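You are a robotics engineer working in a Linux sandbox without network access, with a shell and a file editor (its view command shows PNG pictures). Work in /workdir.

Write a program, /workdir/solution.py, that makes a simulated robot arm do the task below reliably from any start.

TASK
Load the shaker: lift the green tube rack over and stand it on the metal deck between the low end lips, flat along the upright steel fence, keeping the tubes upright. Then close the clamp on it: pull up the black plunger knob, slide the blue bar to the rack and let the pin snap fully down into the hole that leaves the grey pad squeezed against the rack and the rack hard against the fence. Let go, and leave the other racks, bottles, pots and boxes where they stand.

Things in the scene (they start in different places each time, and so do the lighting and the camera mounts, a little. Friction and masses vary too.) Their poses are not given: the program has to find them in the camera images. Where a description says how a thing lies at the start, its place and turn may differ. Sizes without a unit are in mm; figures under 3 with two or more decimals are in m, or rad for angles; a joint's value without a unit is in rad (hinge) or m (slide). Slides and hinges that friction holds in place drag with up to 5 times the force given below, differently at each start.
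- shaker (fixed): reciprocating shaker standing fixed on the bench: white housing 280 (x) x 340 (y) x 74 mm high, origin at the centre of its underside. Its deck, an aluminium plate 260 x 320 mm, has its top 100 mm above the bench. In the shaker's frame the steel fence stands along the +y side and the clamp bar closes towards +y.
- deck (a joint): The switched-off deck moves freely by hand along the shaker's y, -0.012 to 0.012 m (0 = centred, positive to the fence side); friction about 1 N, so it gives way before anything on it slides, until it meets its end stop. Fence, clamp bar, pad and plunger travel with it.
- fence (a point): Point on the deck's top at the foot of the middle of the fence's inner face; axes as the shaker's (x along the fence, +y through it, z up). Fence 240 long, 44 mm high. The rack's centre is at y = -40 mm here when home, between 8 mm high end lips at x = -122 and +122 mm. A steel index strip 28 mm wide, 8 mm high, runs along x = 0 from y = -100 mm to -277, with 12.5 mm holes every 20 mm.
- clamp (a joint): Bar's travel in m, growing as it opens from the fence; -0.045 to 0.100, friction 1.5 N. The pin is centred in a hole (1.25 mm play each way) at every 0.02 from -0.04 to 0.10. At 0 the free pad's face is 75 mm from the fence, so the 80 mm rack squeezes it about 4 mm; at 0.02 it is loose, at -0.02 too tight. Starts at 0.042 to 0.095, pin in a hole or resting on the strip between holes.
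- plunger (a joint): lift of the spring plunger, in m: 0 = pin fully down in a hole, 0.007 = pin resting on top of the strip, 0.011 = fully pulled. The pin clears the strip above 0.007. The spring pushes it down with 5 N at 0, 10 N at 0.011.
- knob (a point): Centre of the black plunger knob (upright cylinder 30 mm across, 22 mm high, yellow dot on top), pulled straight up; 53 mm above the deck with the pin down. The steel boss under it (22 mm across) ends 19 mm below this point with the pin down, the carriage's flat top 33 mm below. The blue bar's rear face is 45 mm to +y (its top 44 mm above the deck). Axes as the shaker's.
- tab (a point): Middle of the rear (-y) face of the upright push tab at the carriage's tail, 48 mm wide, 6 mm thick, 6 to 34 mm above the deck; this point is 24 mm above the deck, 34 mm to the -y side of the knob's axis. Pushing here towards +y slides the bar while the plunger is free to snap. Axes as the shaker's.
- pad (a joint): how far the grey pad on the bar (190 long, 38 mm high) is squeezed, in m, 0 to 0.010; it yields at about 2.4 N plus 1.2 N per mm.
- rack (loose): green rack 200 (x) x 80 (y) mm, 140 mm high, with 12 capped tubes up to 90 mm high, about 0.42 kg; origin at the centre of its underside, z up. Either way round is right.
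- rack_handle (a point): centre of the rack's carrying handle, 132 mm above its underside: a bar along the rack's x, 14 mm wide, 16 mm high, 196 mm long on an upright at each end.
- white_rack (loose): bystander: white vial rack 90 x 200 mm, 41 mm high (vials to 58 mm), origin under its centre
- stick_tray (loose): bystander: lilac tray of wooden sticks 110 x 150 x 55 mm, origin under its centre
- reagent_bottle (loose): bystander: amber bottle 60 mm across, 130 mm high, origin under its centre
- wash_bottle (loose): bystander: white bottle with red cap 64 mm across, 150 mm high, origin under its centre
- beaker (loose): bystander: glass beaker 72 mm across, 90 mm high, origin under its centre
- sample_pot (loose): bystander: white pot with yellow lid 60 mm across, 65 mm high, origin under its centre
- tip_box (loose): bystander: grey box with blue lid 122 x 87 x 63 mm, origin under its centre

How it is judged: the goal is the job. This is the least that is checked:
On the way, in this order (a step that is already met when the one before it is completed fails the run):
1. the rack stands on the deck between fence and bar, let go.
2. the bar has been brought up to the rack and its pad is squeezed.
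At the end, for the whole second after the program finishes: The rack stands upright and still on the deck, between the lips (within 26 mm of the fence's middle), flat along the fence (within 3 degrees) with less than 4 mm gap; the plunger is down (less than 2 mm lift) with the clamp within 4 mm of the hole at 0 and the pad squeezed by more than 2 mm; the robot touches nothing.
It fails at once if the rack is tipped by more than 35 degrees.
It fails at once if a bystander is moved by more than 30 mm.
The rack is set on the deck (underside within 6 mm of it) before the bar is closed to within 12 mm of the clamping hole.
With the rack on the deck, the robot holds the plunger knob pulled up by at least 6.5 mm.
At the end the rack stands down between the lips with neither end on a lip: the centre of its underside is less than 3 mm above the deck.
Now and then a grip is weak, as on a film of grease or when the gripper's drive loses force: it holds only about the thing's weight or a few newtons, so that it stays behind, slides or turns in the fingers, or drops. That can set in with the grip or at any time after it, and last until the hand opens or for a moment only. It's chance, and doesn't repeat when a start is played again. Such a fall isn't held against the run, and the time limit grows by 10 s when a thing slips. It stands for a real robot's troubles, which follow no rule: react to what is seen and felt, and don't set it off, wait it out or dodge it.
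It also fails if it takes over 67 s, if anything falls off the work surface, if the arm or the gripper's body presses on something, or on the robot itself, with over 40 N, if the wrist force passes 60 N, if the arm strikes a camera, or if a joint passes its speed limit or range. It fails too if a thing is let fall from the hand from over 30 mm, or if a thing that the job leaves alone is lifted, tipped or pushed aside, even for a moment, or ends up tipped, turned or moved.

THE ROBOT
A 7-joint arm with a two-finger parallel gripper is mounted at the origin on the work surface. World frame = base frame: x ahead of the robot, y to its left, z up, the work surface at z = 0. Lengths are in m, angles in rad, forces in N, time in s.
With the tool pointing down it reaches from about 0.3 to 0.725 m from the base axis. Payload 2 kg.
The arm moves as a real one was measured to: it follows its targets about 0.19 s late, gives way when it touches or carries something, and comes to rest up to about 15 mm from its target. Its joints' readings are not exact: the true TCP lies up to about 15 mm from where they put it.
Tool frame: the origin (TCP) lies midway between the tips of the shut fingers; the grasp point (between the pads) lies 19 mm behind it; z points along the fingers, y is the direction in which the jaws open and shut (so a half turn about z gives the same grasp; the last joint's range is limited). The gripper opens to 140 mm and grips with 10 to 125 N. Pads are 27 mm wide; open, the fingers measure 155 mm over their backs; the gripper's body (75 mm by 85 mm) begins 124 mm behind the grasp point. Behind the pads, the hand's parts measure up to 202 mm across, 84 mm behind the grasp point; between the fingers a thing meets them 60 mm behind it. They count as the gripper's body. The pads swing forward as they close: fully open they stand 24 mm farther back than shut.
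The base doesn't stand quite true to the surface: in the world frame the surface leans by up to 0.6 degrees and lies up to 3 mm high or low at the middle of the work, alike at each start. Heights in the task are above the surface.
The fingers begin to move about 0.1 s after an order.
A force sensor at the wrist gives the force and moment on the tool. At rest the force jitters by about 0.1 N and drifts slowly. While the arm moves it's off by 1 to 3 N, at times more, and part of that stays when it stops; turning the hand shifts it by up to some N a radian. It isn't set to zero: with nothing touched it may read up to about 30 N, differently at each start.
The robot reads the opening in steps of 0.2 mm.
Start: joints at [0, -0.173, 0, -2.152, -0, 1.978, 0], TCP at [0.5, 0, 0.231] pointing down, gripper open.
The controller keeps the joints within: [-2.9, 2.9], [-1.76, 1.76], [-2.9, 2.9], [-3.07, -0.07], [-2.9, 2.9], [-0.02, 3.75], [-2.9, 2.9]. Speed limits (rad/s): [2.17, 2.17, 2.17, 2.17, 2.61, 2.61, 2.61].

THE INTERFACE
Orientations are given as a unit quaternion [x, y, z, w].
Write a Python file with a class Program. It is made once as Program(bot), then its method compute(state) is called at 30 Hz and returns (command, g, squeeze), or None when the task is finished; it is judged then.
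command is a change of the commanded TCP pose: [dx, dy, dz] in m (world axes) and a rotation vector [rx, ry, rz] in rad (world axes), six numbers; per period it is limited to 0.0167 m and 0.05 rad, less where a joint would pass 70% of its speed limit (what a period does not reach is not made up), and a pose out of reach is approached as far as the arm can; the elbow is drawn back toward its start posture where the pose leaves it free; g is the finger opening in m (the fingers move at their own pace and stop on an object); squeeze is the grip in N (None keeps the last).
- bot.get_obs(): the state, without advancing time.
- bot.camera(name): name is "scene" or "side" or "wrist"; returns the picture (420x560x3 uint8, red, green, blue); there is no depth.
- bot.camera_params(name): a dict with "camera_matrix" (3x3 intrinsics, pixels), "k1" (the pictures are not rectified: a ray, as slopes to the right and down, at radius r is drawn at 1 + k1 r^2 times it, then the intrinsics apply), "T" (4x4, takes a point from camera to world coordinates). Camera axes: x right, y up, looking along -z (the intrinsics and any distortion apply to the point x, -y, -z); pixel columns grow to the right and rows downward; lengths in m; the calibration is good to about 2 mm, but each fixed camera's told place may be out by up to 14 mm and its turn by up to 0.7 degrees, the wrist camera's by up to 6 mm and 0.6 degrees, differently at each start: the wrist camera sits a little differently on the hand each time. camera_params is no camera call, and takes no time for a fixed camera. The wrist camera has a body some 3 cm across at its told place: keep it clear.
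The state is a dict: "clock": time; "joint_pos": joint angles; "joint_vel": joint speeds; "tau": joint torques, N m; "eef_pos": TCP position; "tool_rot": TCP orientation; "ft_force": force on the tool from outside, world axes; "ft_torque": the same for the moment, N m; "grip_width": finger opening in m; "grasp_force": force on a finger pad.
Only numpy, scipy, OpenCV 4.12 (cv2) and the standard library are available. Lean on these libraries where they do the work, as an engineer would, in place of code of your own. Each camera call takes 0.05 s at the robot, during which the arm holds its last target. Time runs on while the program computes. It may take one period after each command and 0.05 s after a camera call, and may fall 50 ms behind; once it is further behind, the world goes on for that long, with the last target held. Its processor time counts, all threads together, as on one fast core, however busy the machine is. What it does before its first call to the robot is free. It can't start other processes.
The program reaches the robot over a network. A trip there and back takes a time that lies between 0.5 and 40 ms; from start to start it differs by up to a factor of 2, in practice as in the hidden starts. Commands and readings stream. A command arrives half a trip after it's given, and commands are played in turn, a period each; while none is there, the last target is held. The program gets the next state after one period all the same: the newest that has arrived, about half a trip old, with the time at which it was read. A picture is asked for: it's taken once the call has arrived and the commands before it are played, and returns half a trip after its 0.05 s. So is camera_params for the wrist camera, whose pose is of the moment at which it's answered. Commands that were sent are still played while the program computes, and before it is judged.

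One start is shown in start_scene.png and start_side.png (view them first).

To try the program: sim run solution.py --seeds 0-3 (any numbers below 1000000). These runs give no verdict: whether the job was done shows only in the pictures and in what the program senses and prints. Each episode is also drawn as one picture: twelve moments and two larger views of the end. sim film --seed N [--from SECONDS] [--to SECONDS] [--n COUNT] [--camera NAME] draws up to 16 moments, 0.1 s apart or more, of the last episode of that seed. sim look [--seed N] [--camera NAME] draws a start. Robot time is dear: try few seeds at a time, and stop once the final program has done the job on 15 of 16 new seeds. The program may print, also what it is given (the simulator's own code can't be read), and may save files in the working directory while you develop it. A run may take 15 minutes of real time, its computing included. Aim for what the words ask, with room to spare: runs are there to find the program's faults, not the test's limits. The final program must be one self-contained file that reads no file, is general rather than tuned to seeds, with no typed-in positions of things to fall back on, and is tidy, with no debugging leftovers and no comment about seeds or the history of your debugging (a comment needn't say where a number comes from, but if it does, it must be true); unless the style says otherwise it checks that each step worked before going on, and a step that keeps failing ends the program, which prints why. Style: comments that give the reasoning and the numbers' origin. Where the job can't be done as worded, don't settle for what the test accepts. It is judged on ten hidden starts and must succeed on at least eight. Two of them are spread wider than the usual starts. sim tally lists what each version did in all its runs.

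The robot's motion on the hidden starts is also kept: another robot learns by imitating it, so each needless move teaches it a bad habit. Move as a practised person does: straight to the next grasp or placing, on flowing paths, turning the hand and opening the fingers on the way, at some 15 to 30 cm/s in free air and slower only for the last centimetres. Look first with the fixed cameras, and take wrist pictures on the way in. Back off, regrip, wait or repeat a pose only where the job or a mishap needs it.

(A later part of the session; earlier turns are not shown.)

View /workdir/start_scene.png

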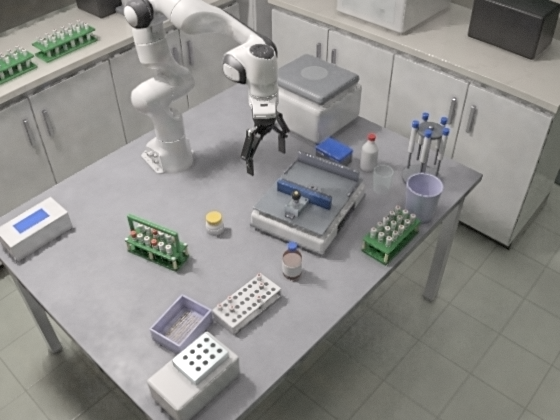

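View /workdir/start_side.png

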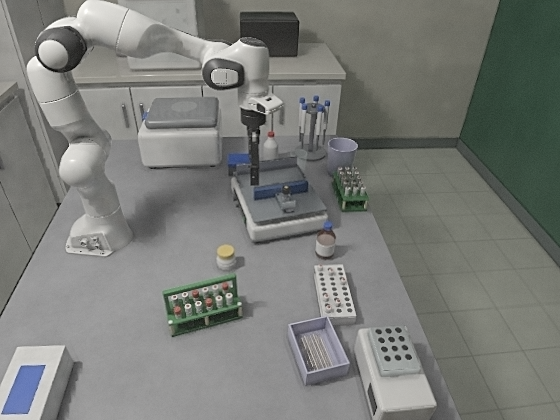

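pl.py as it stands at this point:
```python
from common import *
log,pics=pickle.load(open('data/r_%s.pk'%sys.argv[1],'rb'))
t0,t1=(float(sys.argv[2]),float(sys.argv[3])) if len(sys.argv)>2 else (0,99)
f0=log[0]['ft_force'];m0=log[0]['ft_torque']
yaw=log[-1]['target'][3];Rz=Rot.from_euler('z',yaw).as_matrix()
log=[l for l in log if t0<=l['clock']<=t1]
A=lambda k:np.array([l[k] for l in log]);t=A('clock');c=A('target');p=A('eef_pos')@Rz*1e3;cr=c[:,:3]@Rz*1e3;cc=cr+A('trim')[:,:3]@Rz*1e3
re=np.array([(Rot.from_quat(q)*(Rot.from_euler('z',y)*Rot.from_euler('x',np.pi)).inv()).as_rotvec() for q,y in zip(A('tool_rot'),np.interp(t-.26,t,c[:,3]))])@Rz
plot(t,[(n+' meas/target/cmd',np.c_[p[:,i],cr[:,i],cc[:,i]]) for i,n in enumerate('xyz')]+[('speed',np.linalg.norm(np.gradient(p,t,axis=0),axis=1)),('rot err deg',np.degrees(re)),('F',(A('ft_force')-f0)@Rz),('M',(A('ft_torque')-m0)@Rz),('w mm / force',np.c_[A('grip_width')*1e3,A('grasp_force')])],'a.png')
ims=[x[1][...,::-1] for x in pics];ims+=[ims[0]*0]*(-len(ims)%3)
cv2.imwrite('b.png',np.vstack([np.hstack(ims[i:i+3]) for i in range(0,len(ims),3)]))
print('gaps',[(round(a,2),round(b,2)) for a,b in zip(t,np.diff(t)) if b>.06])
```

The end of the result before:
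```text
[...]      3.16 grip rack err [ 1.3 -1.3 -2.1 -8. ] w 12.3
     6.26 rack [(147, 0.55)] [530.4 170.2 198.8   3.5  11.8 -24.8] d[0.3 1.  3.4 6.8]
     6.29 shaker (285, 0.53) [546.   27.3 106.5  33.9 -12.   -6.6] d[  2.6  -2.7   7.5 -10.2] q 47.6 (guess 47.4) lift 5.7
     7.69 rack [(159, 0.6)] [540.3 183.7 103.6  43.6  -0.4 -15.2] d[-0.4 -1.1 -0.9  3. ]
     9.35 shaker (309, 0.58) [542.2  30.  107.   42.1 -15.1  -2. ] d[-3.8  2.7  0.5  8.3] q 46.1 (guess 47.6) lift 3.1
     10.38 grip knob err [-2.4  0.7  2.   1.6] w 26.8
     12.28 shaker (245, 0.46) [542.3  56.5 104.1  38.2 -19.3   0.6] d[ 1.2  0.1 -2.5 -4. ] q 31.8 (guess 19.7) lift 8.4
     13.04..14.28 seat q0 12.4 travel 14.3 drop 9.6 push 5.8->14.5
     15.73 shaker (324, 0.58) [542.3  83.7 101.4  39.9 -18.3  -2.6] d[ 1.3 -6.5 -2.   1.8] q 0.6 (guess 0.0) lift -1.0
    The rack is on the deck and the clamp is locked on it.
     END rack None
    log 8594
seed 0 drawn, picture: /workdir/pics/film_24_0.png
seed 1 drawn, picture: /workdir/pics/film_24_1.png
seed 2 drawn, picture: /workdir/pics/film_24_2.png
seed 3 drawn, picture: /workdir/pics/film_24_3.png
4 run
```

```bash
cd /workdir; python3 pl.py 8586
```

View /workdir/a.png

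View /workdir/b.png

View /workdir/pics/film_24_1.png

```text
gaps [(np.float64(0.0), np.float64(0.47)), (np.float64(2.53), np.float64(0.12)), (np.float64(6.92), np.float64(0.13)), (np.float64(8.22), np.float64(0.13)), (np.float64(9.89), np.float64(0.12)), (np.float64(12.75), np.float64(0.12))]
```

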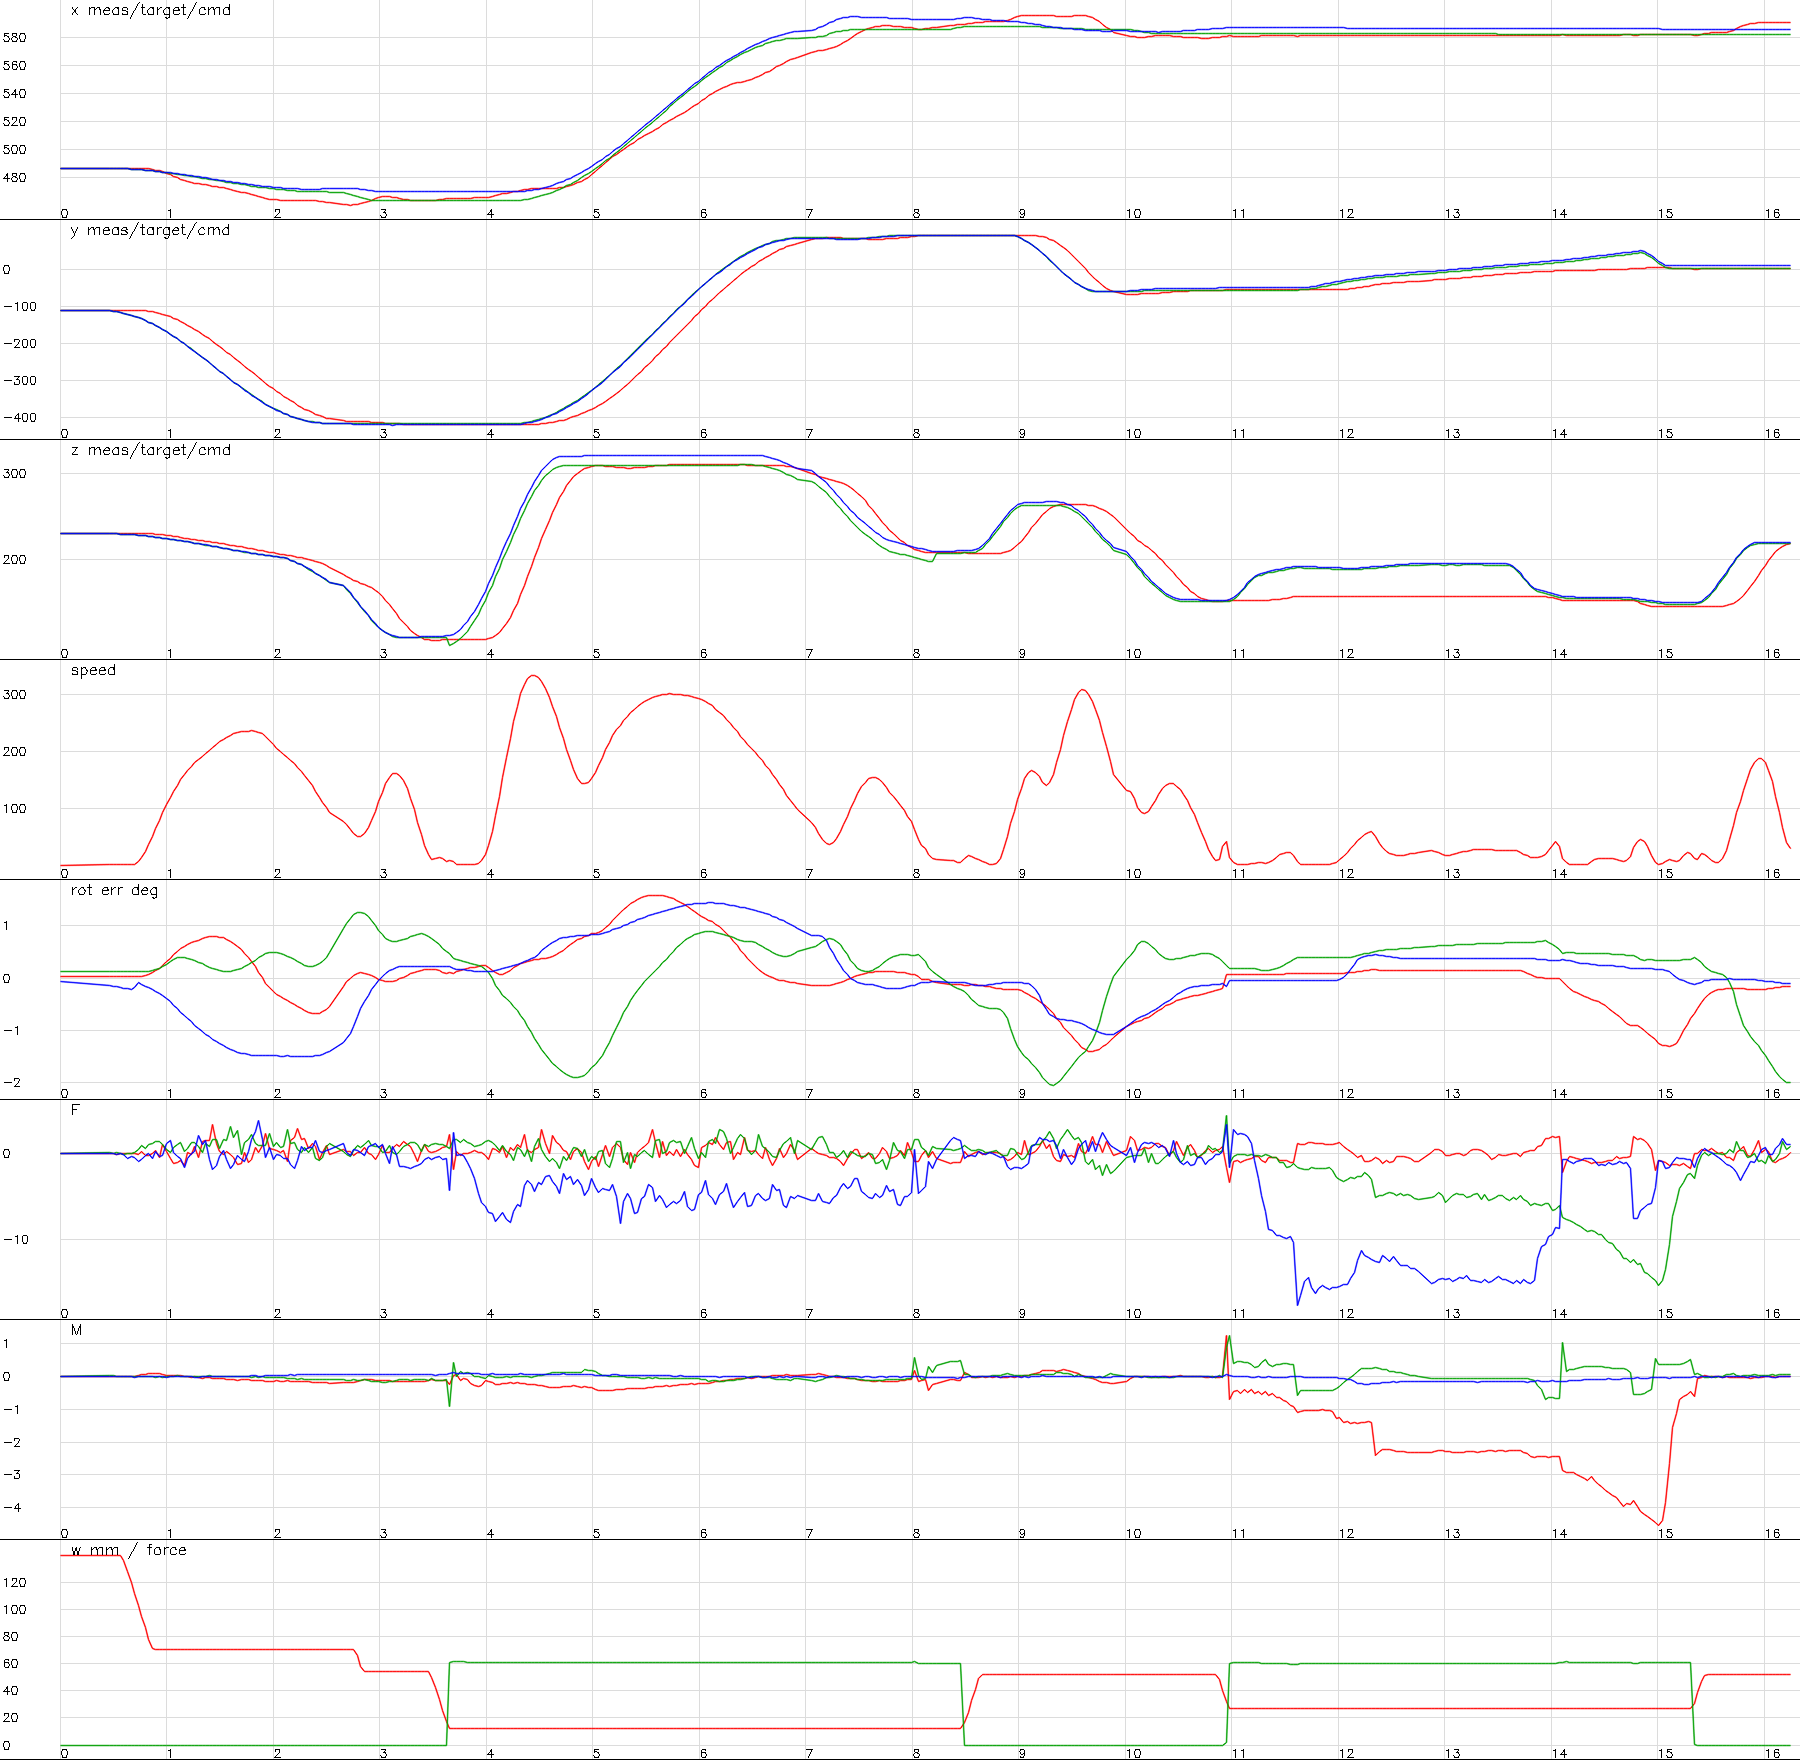

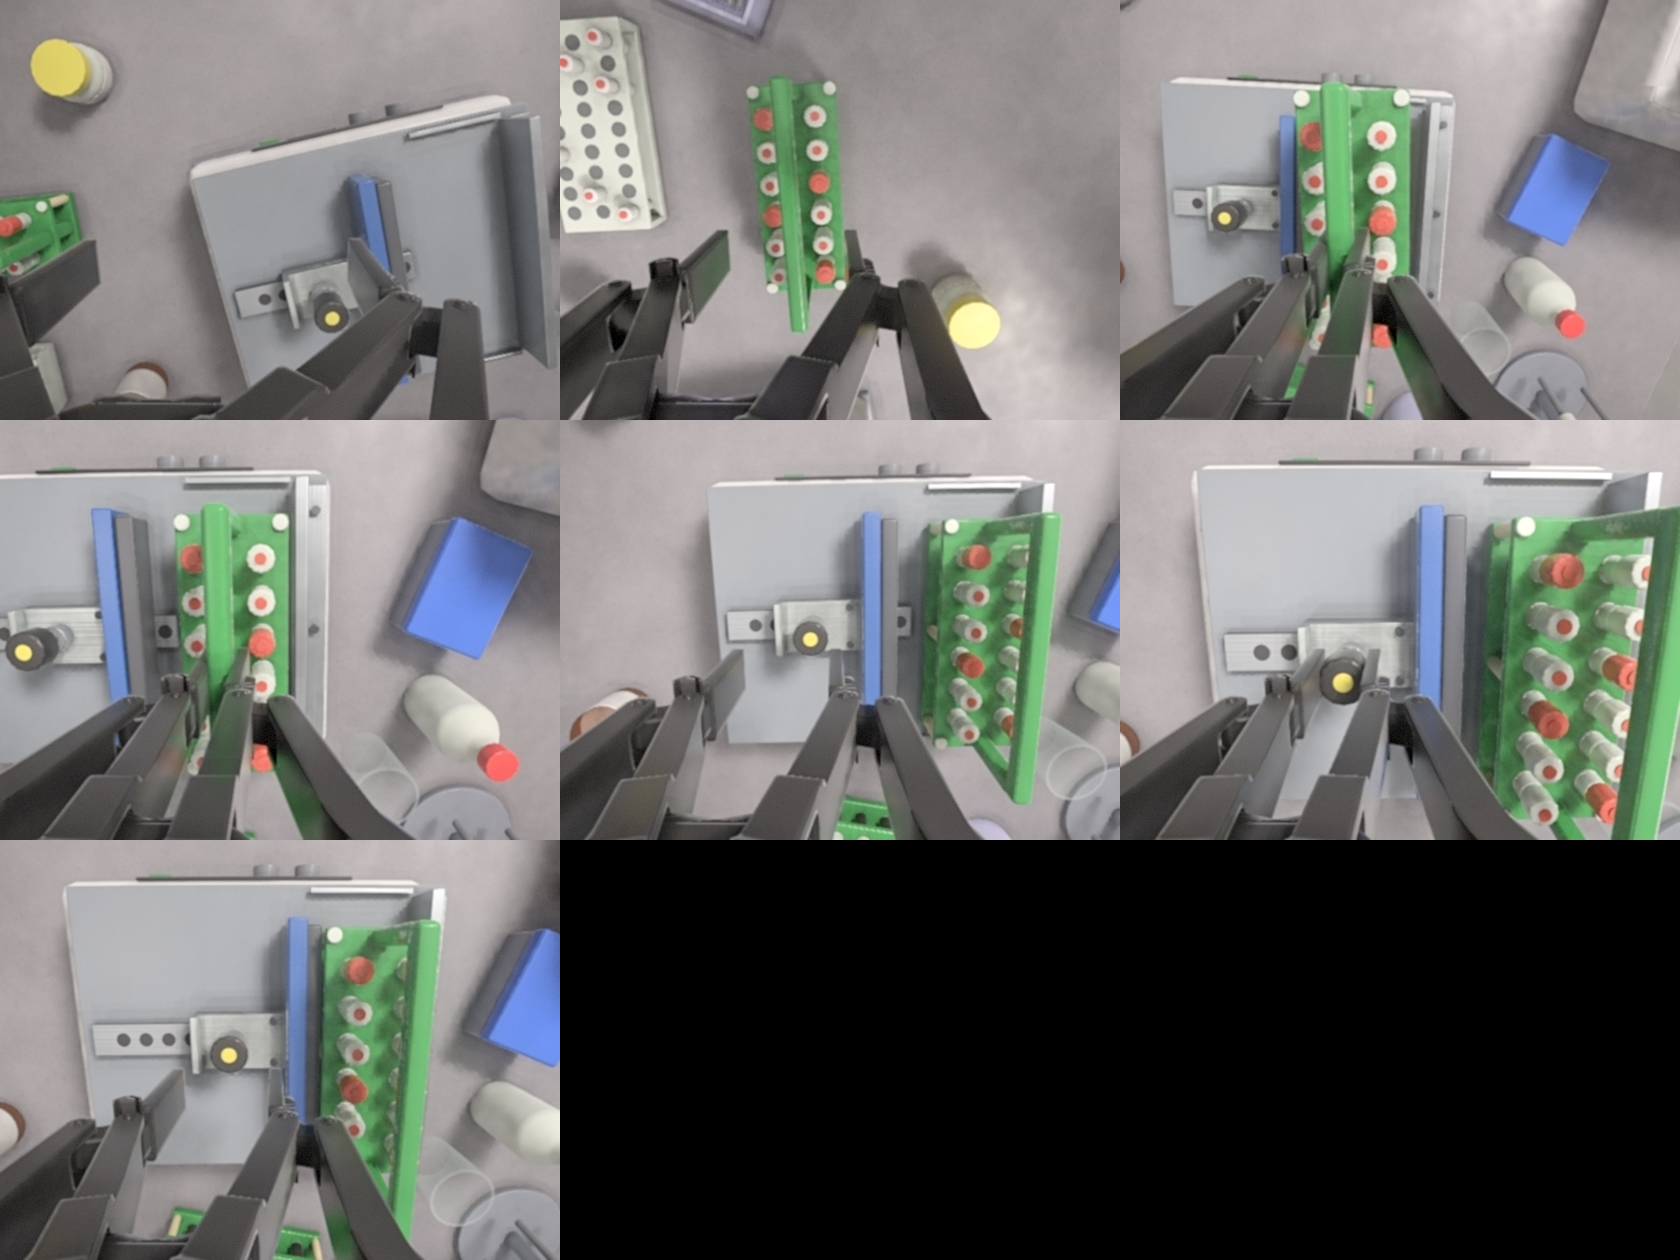

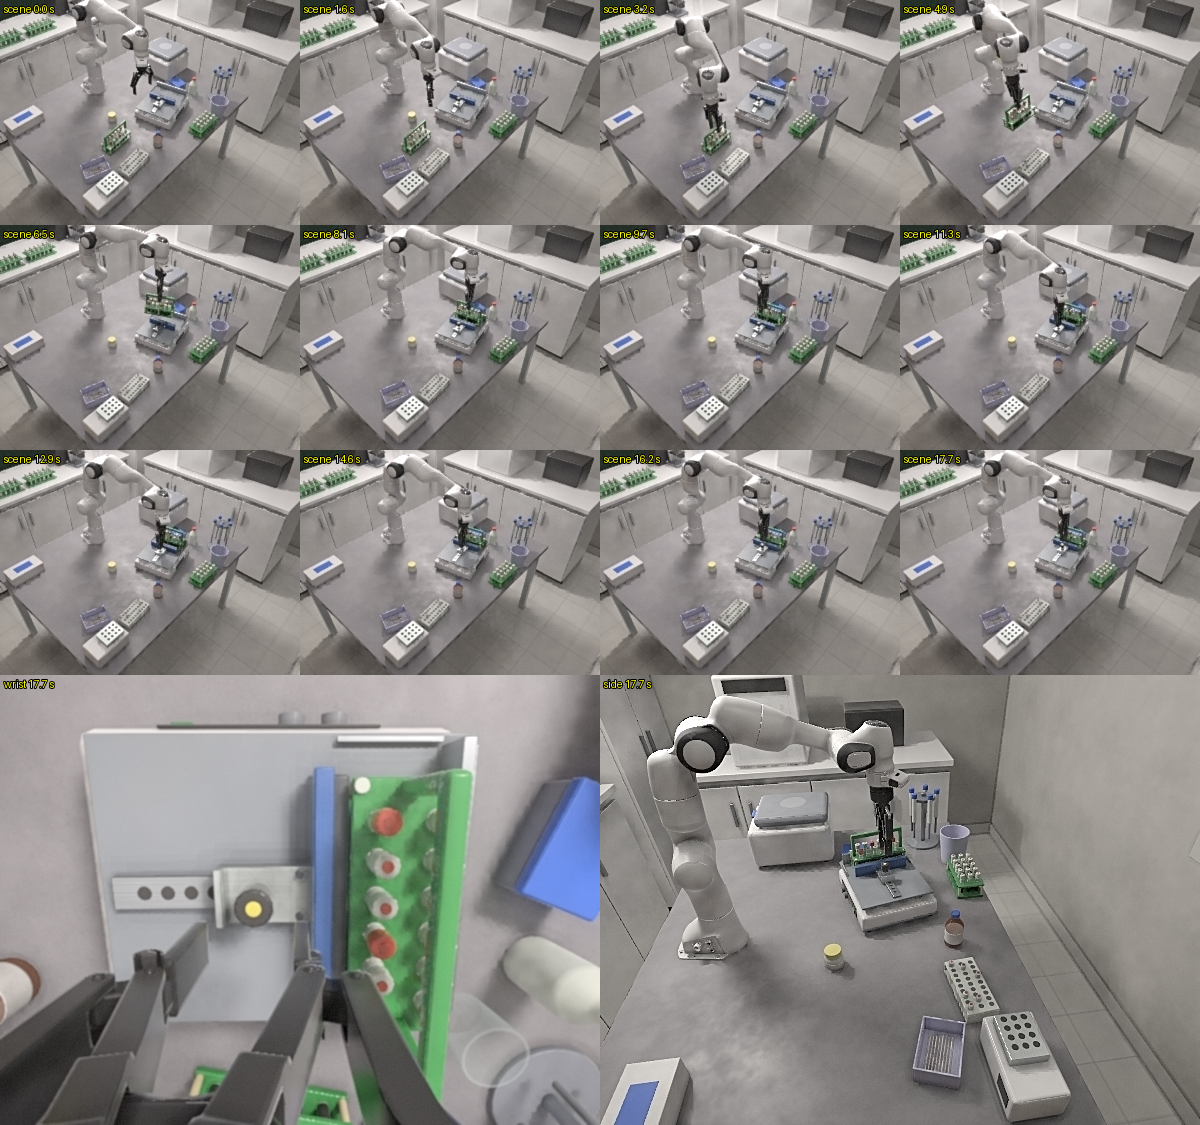

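```bash
cd /workdir; sim run dev.py --seeds 4-11 | grep -v drawn
```

```text
seed 4: ran (18.28 s, 0.21 s of it while the program computed)
  peaks (forces smoothed over 0.04 s; joint_speed as a share of its limit): {'wrist_N': 17.53, 'joint_speed': 0.29}
  printed:
     0.29 shaker (319, 0.6) [ 573.3   28.5  102.  -204.6  -18.7   -7.8] d[ 20.5 -14.5   2.    8.3] q 70.5 (guess 68.0) lift 7.4
     2.53 rack [(215, 0.8)] [ 551.6 -409.7    3.9 -542.7  -27.1   -1.9] d[ 11.3 -13.5   3.9  13.5]
     3.60 grip rack err [ 1.2  0.8 -1.6 -2.4] w 12.1
     7.43 rack [(153, 0.57)] [ 607.3  183.7  199.4 -199.5  -26.6  -21.4] d[ 3.  -3.4  2.4  5.5]
     7.47 shaker (295, 0.55) [ 578.    24.7  105.2 -213.1  -20.4  -10.3] d[ 4.8 -3.8  3.3 -8.5] q 71.6 (guess 70.5) lift 6.5
     8.77 rack [(159, 0.6)] [ 619.4  198.4  103.3 -212.2  -21.1  -19.2] d[ 3.  -3.7  1.3  5.1]
     10.59 shaker (310, 0.58) [ 574.1   27.9  101.6 -205.   -21.3   -9.3] d[-3.9  3.1 -3.7  8.1] q 71.0 (guess 71.6) lift 5.4
     11.69 grip knob err [-3.2  2.6  2.9  3.8] w 26.8
     13.62 shaker (226, 0.43) [ 584.6   78.3  104.4 -206.   -21.8   -4.6] d[ 0.   0.5  3.8 -1. ] q 27.1 (guess 20.0) lift 9.6
     14.22..15.45 seat q0 12.7 travel 13.9 drop 10.2 push 5.1->13.2
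     16.91 shaker (346, 0.62) [ 591.    99.7  101.3 -205.   -19.3   -7.1] d[ 0.6 -6.2 -2.5  1. ] q 1.1 (guess 0.0) lift -1.2
    The rack is on the deck and the clamp is locked on it.
     END rack None
    log 12464
seed 5: ran (18.9 s, 0.22 s of it while the program computed)
  peaks (forces smoothed over 0.04 s; joint_speed as a share of its limit): {'wrist_N': 16.95, 'joint_speed': 0.27}
  printed:
     0.28 shaker (346, 0.64) [ 568.6    2.5  103.3 -111.5  -26.7    2.5] d[  9.3 -12.2   3.3   9.9] q 95.7 (guess 68.0) lift 6.1
     2.49 rack [(216, 0.81)] [  502.3  -397.3     3.8 -1511.7   -21.7    11.5] d[  0.1  -8.9   3.8 -11. ]
     3.52 grip rack err [ 2.  -2.1 -2.2 -0.7] w 12.3
     7.32 rack [(171, 0.64)] [ 587.9  191.8  198.8 -146.9    0.2  -34.1] d[ 0.9  0.4  2.1 -2. ]
     7.35 shaker (290, 0.53) [ 571.4    0.2  105.1 -123.   -25.9   -1.4] d[  2.8  -2.3   1.7 -11.5] q 95.6 (guess 95.7) lift 7.6
     8.60 rack [(172, 0.64)] [ 596.   201.3  103.8 -109.7  -12.2  -21.1] d[-0.6 -2.9  4.  -1.8]
     10.53 shaker (325, 0.6) [ 568.9    2.8  101.  -111.8  -24.1   -4.4] d[-2.5  2.6 -4.1 11.2] q 95.2 (guess 95.6) lift 6.5
     11.56 grip knob err [-3.2  1.9  1.4  4.3] w 26.8
     13.74 shaker (246, 0.46) [ 578.    78.8  105.2 -111.9  -19.9   -0.3] d[ 0.7  1.   6.  -0.1] q 22.5 (guess 19.9) lift 8.6
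     14.21..16.07 seat q0 12.5 travel 35.9 drop 9.5 push 4.7->13.4
     17.52 shaker (318, 0.57) [ 583.9  118.6  101.6 -112.2  -15.1   -3.8] d[ 0.7 -5.8 -2.7 -0.3] q 1.0 (guess 0.0) lift -0.5
    The rack is on the deck and the clamp is locked on it.
     END rack None
    log 12465
seed 6: ran (16.47 s, 0.2 s of it while the program computed)
  peaks (forces smoothed over 0.04 s; joint_speed as a share of its limit): {'wrist_N': 17.84, 'joint_speed': 0.3}
  printed:
     0.29 shaker (368, 0.69) [562.3  35.  103.1 -60.2 -20.5  -5.9] d[  1.1 -19.3   3.1   6.5] q 48.3 (guess 68.0) lift 6.8
     1.95 rack [(238, 0.89)] [  424.4  -221.2     4.1 -1156.3   -25.1    -1.7] d[ -5.8 -15.9   4.1 -16.7]
     2.98 grip rack err [  0.    0.6  -1.4 -12.3] w 12.1
     5.88 rack [(156, 0.59)] [565.8 171.  198.3 -95.   -6.  -23.5] d[2.  0.  0.9 5.7]
     5.92 shaker (335, 0.63) [566.6  31.6 106.6 -66.  -21.8  -7.6] d[ 4.3 -3.4  3.5 -5.8] q 48.9 (guess 48.3) lift 6.2
     7.28 rack [(160, 0.6)] [577.7 187.7 105.3 -50.8 -12.8 -24.3] d[ 0.6 -2.5  2.1  5.2]
     8.94 shaker (326, 0.61) [563.4  34.9 102.6 -63.  -21.2  -8.8] d[-3.2  3.3 -3.9  3. ] q 48.4 (guess 48.9) lift 6.4
     10.01 grip knob err [-3.2  1.6  2.3 -0.5] w 26.6
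     11.70 shaker (238, 0.45) [564.7  65.9 105.4 -49.7 -18.4  -7.7] d[-0.6  1.8  3.4 13.3] q 19.9 (guess 19.1) lift 11.0
     12.03..13.63 seat q0 12.9 travel 24.0 drop 9.5 push 4.0->12.2
     15.09 shaker (354, 0.63) [567.8  90.3 102.4 -58.8 -18.6  -9.3] d[ 1.6 -6.5 -2.4 -9.1] q 0.7 (guess 0.0) lift 0.1
    The rack is on the deck and the clamp is locked on it.
     END rack None
    log 12470
seed 7: ran (17.05 s, 0.21 s of it while the program computed)
  peaks (forces smoothed over 0.04 s; joint_speed as a share of its limit): {'wrist_N': 15.6, 'joint_speed': 0.59}
  printed:
     0.29 shaker (310, 0.58) [ 562.2   53.8  100.1 -128.   -11.5   -5.8] d[ 16.9 -26.9   0.1  31.3] q 66.7 (guess 68.0) lift 7.0
     2.17 rack [(218, 0.81)] [ 463.3 -199.8    2.4 1286.7  -12.9    2.1] d[ 12.1 -24.    2.4  -8.2]
     3.33 grip rack err [-0.8 -1.6 -0.8  4.5] w 12.1
     6.27 rack [(161, 0.6)] [583.4 208.6 198.1 -55.8   5.4 -20.3] d[5.4 0.2 1.3 8.1]
     6.30 shaker (236, 0.44) [ 565.9   52.1  106.3 -131.7   -8.9   -6.9] d[ 3.6 -1.7  6.2 -3.7] q 66.4 (guess 66.7) lift 6.8
     7.80 rack [(156, 0.58)] [ 593.6  225.7  104.5 -135.6  -13.   -11. ] d[ 4.6 -1.3 -0.4  6.8]
     9.56 shaker (326, 0.61) [ 562.9   53.2  101.9 -135.2  -12.6   -7.7] d[-3.   1.  -4.4 -3.5] q 66.6 (guess 66.4) lift 5.6
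     10.66 grip knob err [-3.6  1.9  2.1  0.1] w 26.8
     12.42 shaker (273, 0.51) [ 569.6  100.9  102.7 -129.7  -10.9   -8.9] d[0.4 1.3 1.4 5.5] q 20.3 (guess 19.7) lift 10.1
     12.75..14.22 seat q0 12.9 travel 21.3 drop 10.2 push 2.0->10.9
     15.68 shaker (356, 0.64) [ 573.9  123.8  102.  -133.5  -10.6   -7. ] d[ 0.5 -5.6 -0.4 -3.9] q 1.0 (guess 0.0) lift -1.9
    The rack is on the deck and the clamp is locked on it.
     END rack (array([ -1. , -37.4,   9.7]), np.float64(1.0))
    log 12468
seed 8: ran (16.56 s, 0.15 s of it while the program computed)
  peaks (forces smoothed over 0.04 s; joint_speed as a share of its limit): {'wrist_N': 19.16, 'joint_speed': 0.61}
  printed:
     0.29 shaker (360, 0.67) [567.3  43.6 102.3 140.2 -13.9  -4.6] d[-13.   13.8   2.3  23. ] q 68.0 (guess 68.0) lift 7.4
     1.67 rack [(231, 0.86)] [ 568.3 -216.2    3.5  852.1  -17.    -0.3] d[-15.1   3.8   3.5  -4.1]
     2.70 grip rack err [ 1.5 -0.9 -1.5  3. ] w 12.1
     5.60 rack [(150, 0.56)] [533.8 200.2 202.9 167.3  -7.5   9.8] d[ 0.5  0.3  2.9 -3. ]
     5.63 shaker (263, 0.49) [570.1  41.8 105.  130.8 -13.2  -5.7] d[ 2.8 -1.8  2.7 -9.4] q 68.2 (guess 68.0) lift 6.6
     7.00 rack [(150, 0.56)] [552.9 219.6 105.3 130.7  -5.8 -15.8] d[ 6.   1.2  2.7 -1.6]
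     8.76 shaker (337, 0.63) [568.   43.9 102.2 138.6 -13.7  -8.4] d[-2.1  2.1 -2.8  7.9] q 67.9 (guess 68.2) lift 6.4
     9.76 grip knob err [-2.4  0.7  1.  -0.5] w 26.8
     11.55 shaker (279, 0.52) [561.8  93.5 103.6 141.1 -12.9  -7.4] d[0.5 1.9 2.1 2.5] q 19.4 (guess 19.7) lift 10.4
     11.88..13.72 seat q0 13.0 travel 35.8 drop 8.9 push 3.2->10.9
     15.18 shaker (379, 0.68) [557.  130.6 102.6 138.3 -11.3  -6.5] d[ 1.1 -4.7 -0.3 -2.8] q 1.3 (guess 0.0) lift -1.0
    The rack is on the deck and the clamp is locked on it.
     END rack (array([  7.8, -35.3,   1.9]), np.float64(0.4))
    log 13600
seed 9: ran (18.0 s, 0.22 s of it while the program computed)
  peaks (forces smoothed over 0.04 s; joint_speed as a share of its limit): {'wrist_N': 17.34, 'joint_speed': 0.28}
  printed:
     0.33 shaker (365, 0.68) [598.6   1.3 102.5 139.5 -24.    3.4] d[ 12.8 -20.7   2.5  41.7] q 65.7 (guess 68.0) lift 7.2
     2.37 rack [(225, 0.84)] [ 564.7 -383.     3.6 -181.7  -27.3   11.5] d[  2.6 -23.    3.6   4.5]
     3.43 grip rack err [ 2.2  0.9 -1.5  1.4] w 12.3
     6.95 rack [(169, 0.63)] [561.9 154.3 197.5 138.5  -8.7  18.7] d[-2.8 -0.8 -1.6  1.9]
     6.98 shaker (280, 0.52) [601.6  -2.1 105.6 130.2 -23.    0.6] d[ 3.  -3.4  3.1 -9.2] q 65.9 (guess 65.7) lift 6.8
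     8.33 rack [(152, 0.57)] [585.2 172.3 105.  127.9  -6.2  -5.5] d[ 6.4  0.1  3.4 -0.2]
     10.08 shaker (341, 0.64) [598.6   0.7 102.5 138.2 -20.4   1.5] d[-3.   2.9 -3.1  8. ] q 65.2 (guess 65.9) lift 5.6
     11.05 grip knob err [-2.7  1.2  0.5 -0.7] w 26.8
     13.00 shaker (259, 0.48) [594.6  47.1 103.3 143.9 -17.9   1.1] d[2.3 1.3 1.7 5.6] q 44.2 (guess 19.7) lift 10.6
     13.90..15.17 seat q0 12.5 travel 14.8 drop 9.4 push 6.2->14.5
     16.62 shaker (333, 0.6) [588.7  87.4 102.9 138.5 -14.7   2.1] d[ 0.8 -5.7  0.5 -5.4] q 0.9 (guess 0.0) lift -0.9
    The rack is on the deck and the clamp is locked on it.
     END rack None
    log 13603
seed 10: ran (19.27 s, 0.23 s of it while the program computed)
  peaks (forces smoothed over 0.04 s; joint_speed as a share of its limit): {'wrist_N': 16.12, 'joint_speed': 0.28}
  printed:
     0.29 shaker (363, 0.66) [ 570.6  -22.3  104.7 -173.6  -27.3    5.9] d[  2.3 -41.1   4.7  37.9] q 91.4 (guess 68.0) lift 5.5
     2.63 rack [(189, 0.71)] [ 437.9 -444.2    3.4 -140.4  -30.7    7.3] d[ -6.4 -33.    3.4  -6.5]
     3.80 grip rack err [ 4.5 -0.9 -0.9  3.9] w 12.1
     7.77 rack [(160, 0.6)] [ 598.2  159.   199.8 -165.5   -8.6  -12.8] d[-2.7 -0.6  2.1  5. ]
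     7.80 shaker (303, 0.56) [ 574.2  -26.3  106.6 -181.8  -29.8    2. ] d[ 3.6 -4.   1.9 -8.2] q 92.9 (guess 91.4) lift 6.5
     9.17 rack [(162, 0.6)] [ 616.7  170.3  104.1 -182.8  -18.   -13.1] d[ 5.8 -2.9  3.5  5. ]
     11.09 shaker (331, 0.61) [ 569.6  -22.6  107.4 -171.8  -27.5    6.7] d[-4.6  3.8  0.8 10. ] q 91.8 (guess 92.9) lift 2.6
     12.16 grip knob err [-3.7  2.7  1.9  3.1] w 26.8
     14.32 shaker (239, 0.45) [ 583.3   49.   106.2 -167.9  -25.4    7.3] d[1.4 0.7 0.9 3.9] q 23.4 (guess 19.8) lift 8.6
     14.82..16.42 seat q0 12.3 travel 27.8 drop 9.8 push 3.1->11.6
     17.88 shaker (345, 0.62) [ 591.3   81.5  102.4 -172.7  -21.9    1. ] d[ 1.5 -5.9 -2.8 -4.8] q 1.2 (guess 0.0) lift -1.5
    The rack is on the deck and the clamp is locked on it.
     END rack (array([  7.5, -36.4,   3. ]), np.float64(0.7))
    log 13695
seed 11: ran (21.08 s, 0.33 s of it while the program computed)
  peaks (forces smoothed over 0.04 s; joint_speed as a share of its limit): {'wrist_N': 18.89, 'joint_speed': 0.3}
  printed:
     0.34 shaker (401, 0.75) [ 522.1   27.2  103.1 -236.3  -11.6   -5.9] d[12.4 -9.2  3.1  8.9] q 75.2 (guess 68.0) lift 7.1
     2.08 rack [(233, 0.87)] [ 407.1 -286.4    2.7 -938.2  -16.8   -7.4] d[  4.5  -6.6   2.7 -14.5]
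     3.11 grip rack err [-0.8 -1.2 -1.8 -1.2] w 12.3
    Attempt 1 at load_rack: the rack slipped out of the fingers.
     5.92 rack [(234, 0.88)] [ 406.7 -287.     2.3 -947.3  -19.8   -2.4] d[ 3.2 -6.4  2.3 -6. ]
     6.98 grip rack err [-0.2  0.9  0.6 -6.6] w 12.1
     10.31 rack [(154, 0.58)] [ 562.   192.3  202.8 -245.7   12.8  -26.3] d[ 3.3  1.7  2.4 -1.1]
     10.34 shaker (315, 0.59) [ 526.3   25.4  104.8 -243.1  -12.    -9.6] d[ 4.2 -1.7  1.8 -6.8] q 75.6 (guess 75.2) lift 6.7
     11.63 rack [(152, 0.57)] [ 570.9  203.4  104.1 -243.4  -18.7  -20.2] d[-0.1 -2.2  1.  -1.7]
     13.47 shaker (344, 0.64) [ 522.9   26.6  100.3 -235.9  -12.6  -10.7] d[-3.4  1.2 -4.6  7.2] q 75.5 (guess 75.6) lift 6.4
     14.50 grip knob err [-2.9  1.6  1.3 -0.1] w 27.0
     16.53 shaker (290, 0.55) [ 536.8   82.8  103.8 -232.8   -9.3  -13. ] d[0.8 1.4 4.1 3.1] q 23.2 (guess 19.1) lift 11.0
     17.03..18.23 seat q0 12.4 travel 13.4 drop 9.8 push 7.0->15.1
     19.69 shaker (359, 0.64) [ 542.2  101.6  103.  -234.6   -6.5  -11.4] d[-0.2 -4.7 -0.7 -1.7] q 1.1 (guess 0.0) lift -0.6
    The rack is on the deck and the clamp is locked on it.
     END rack None
    log 13742
8 run
```

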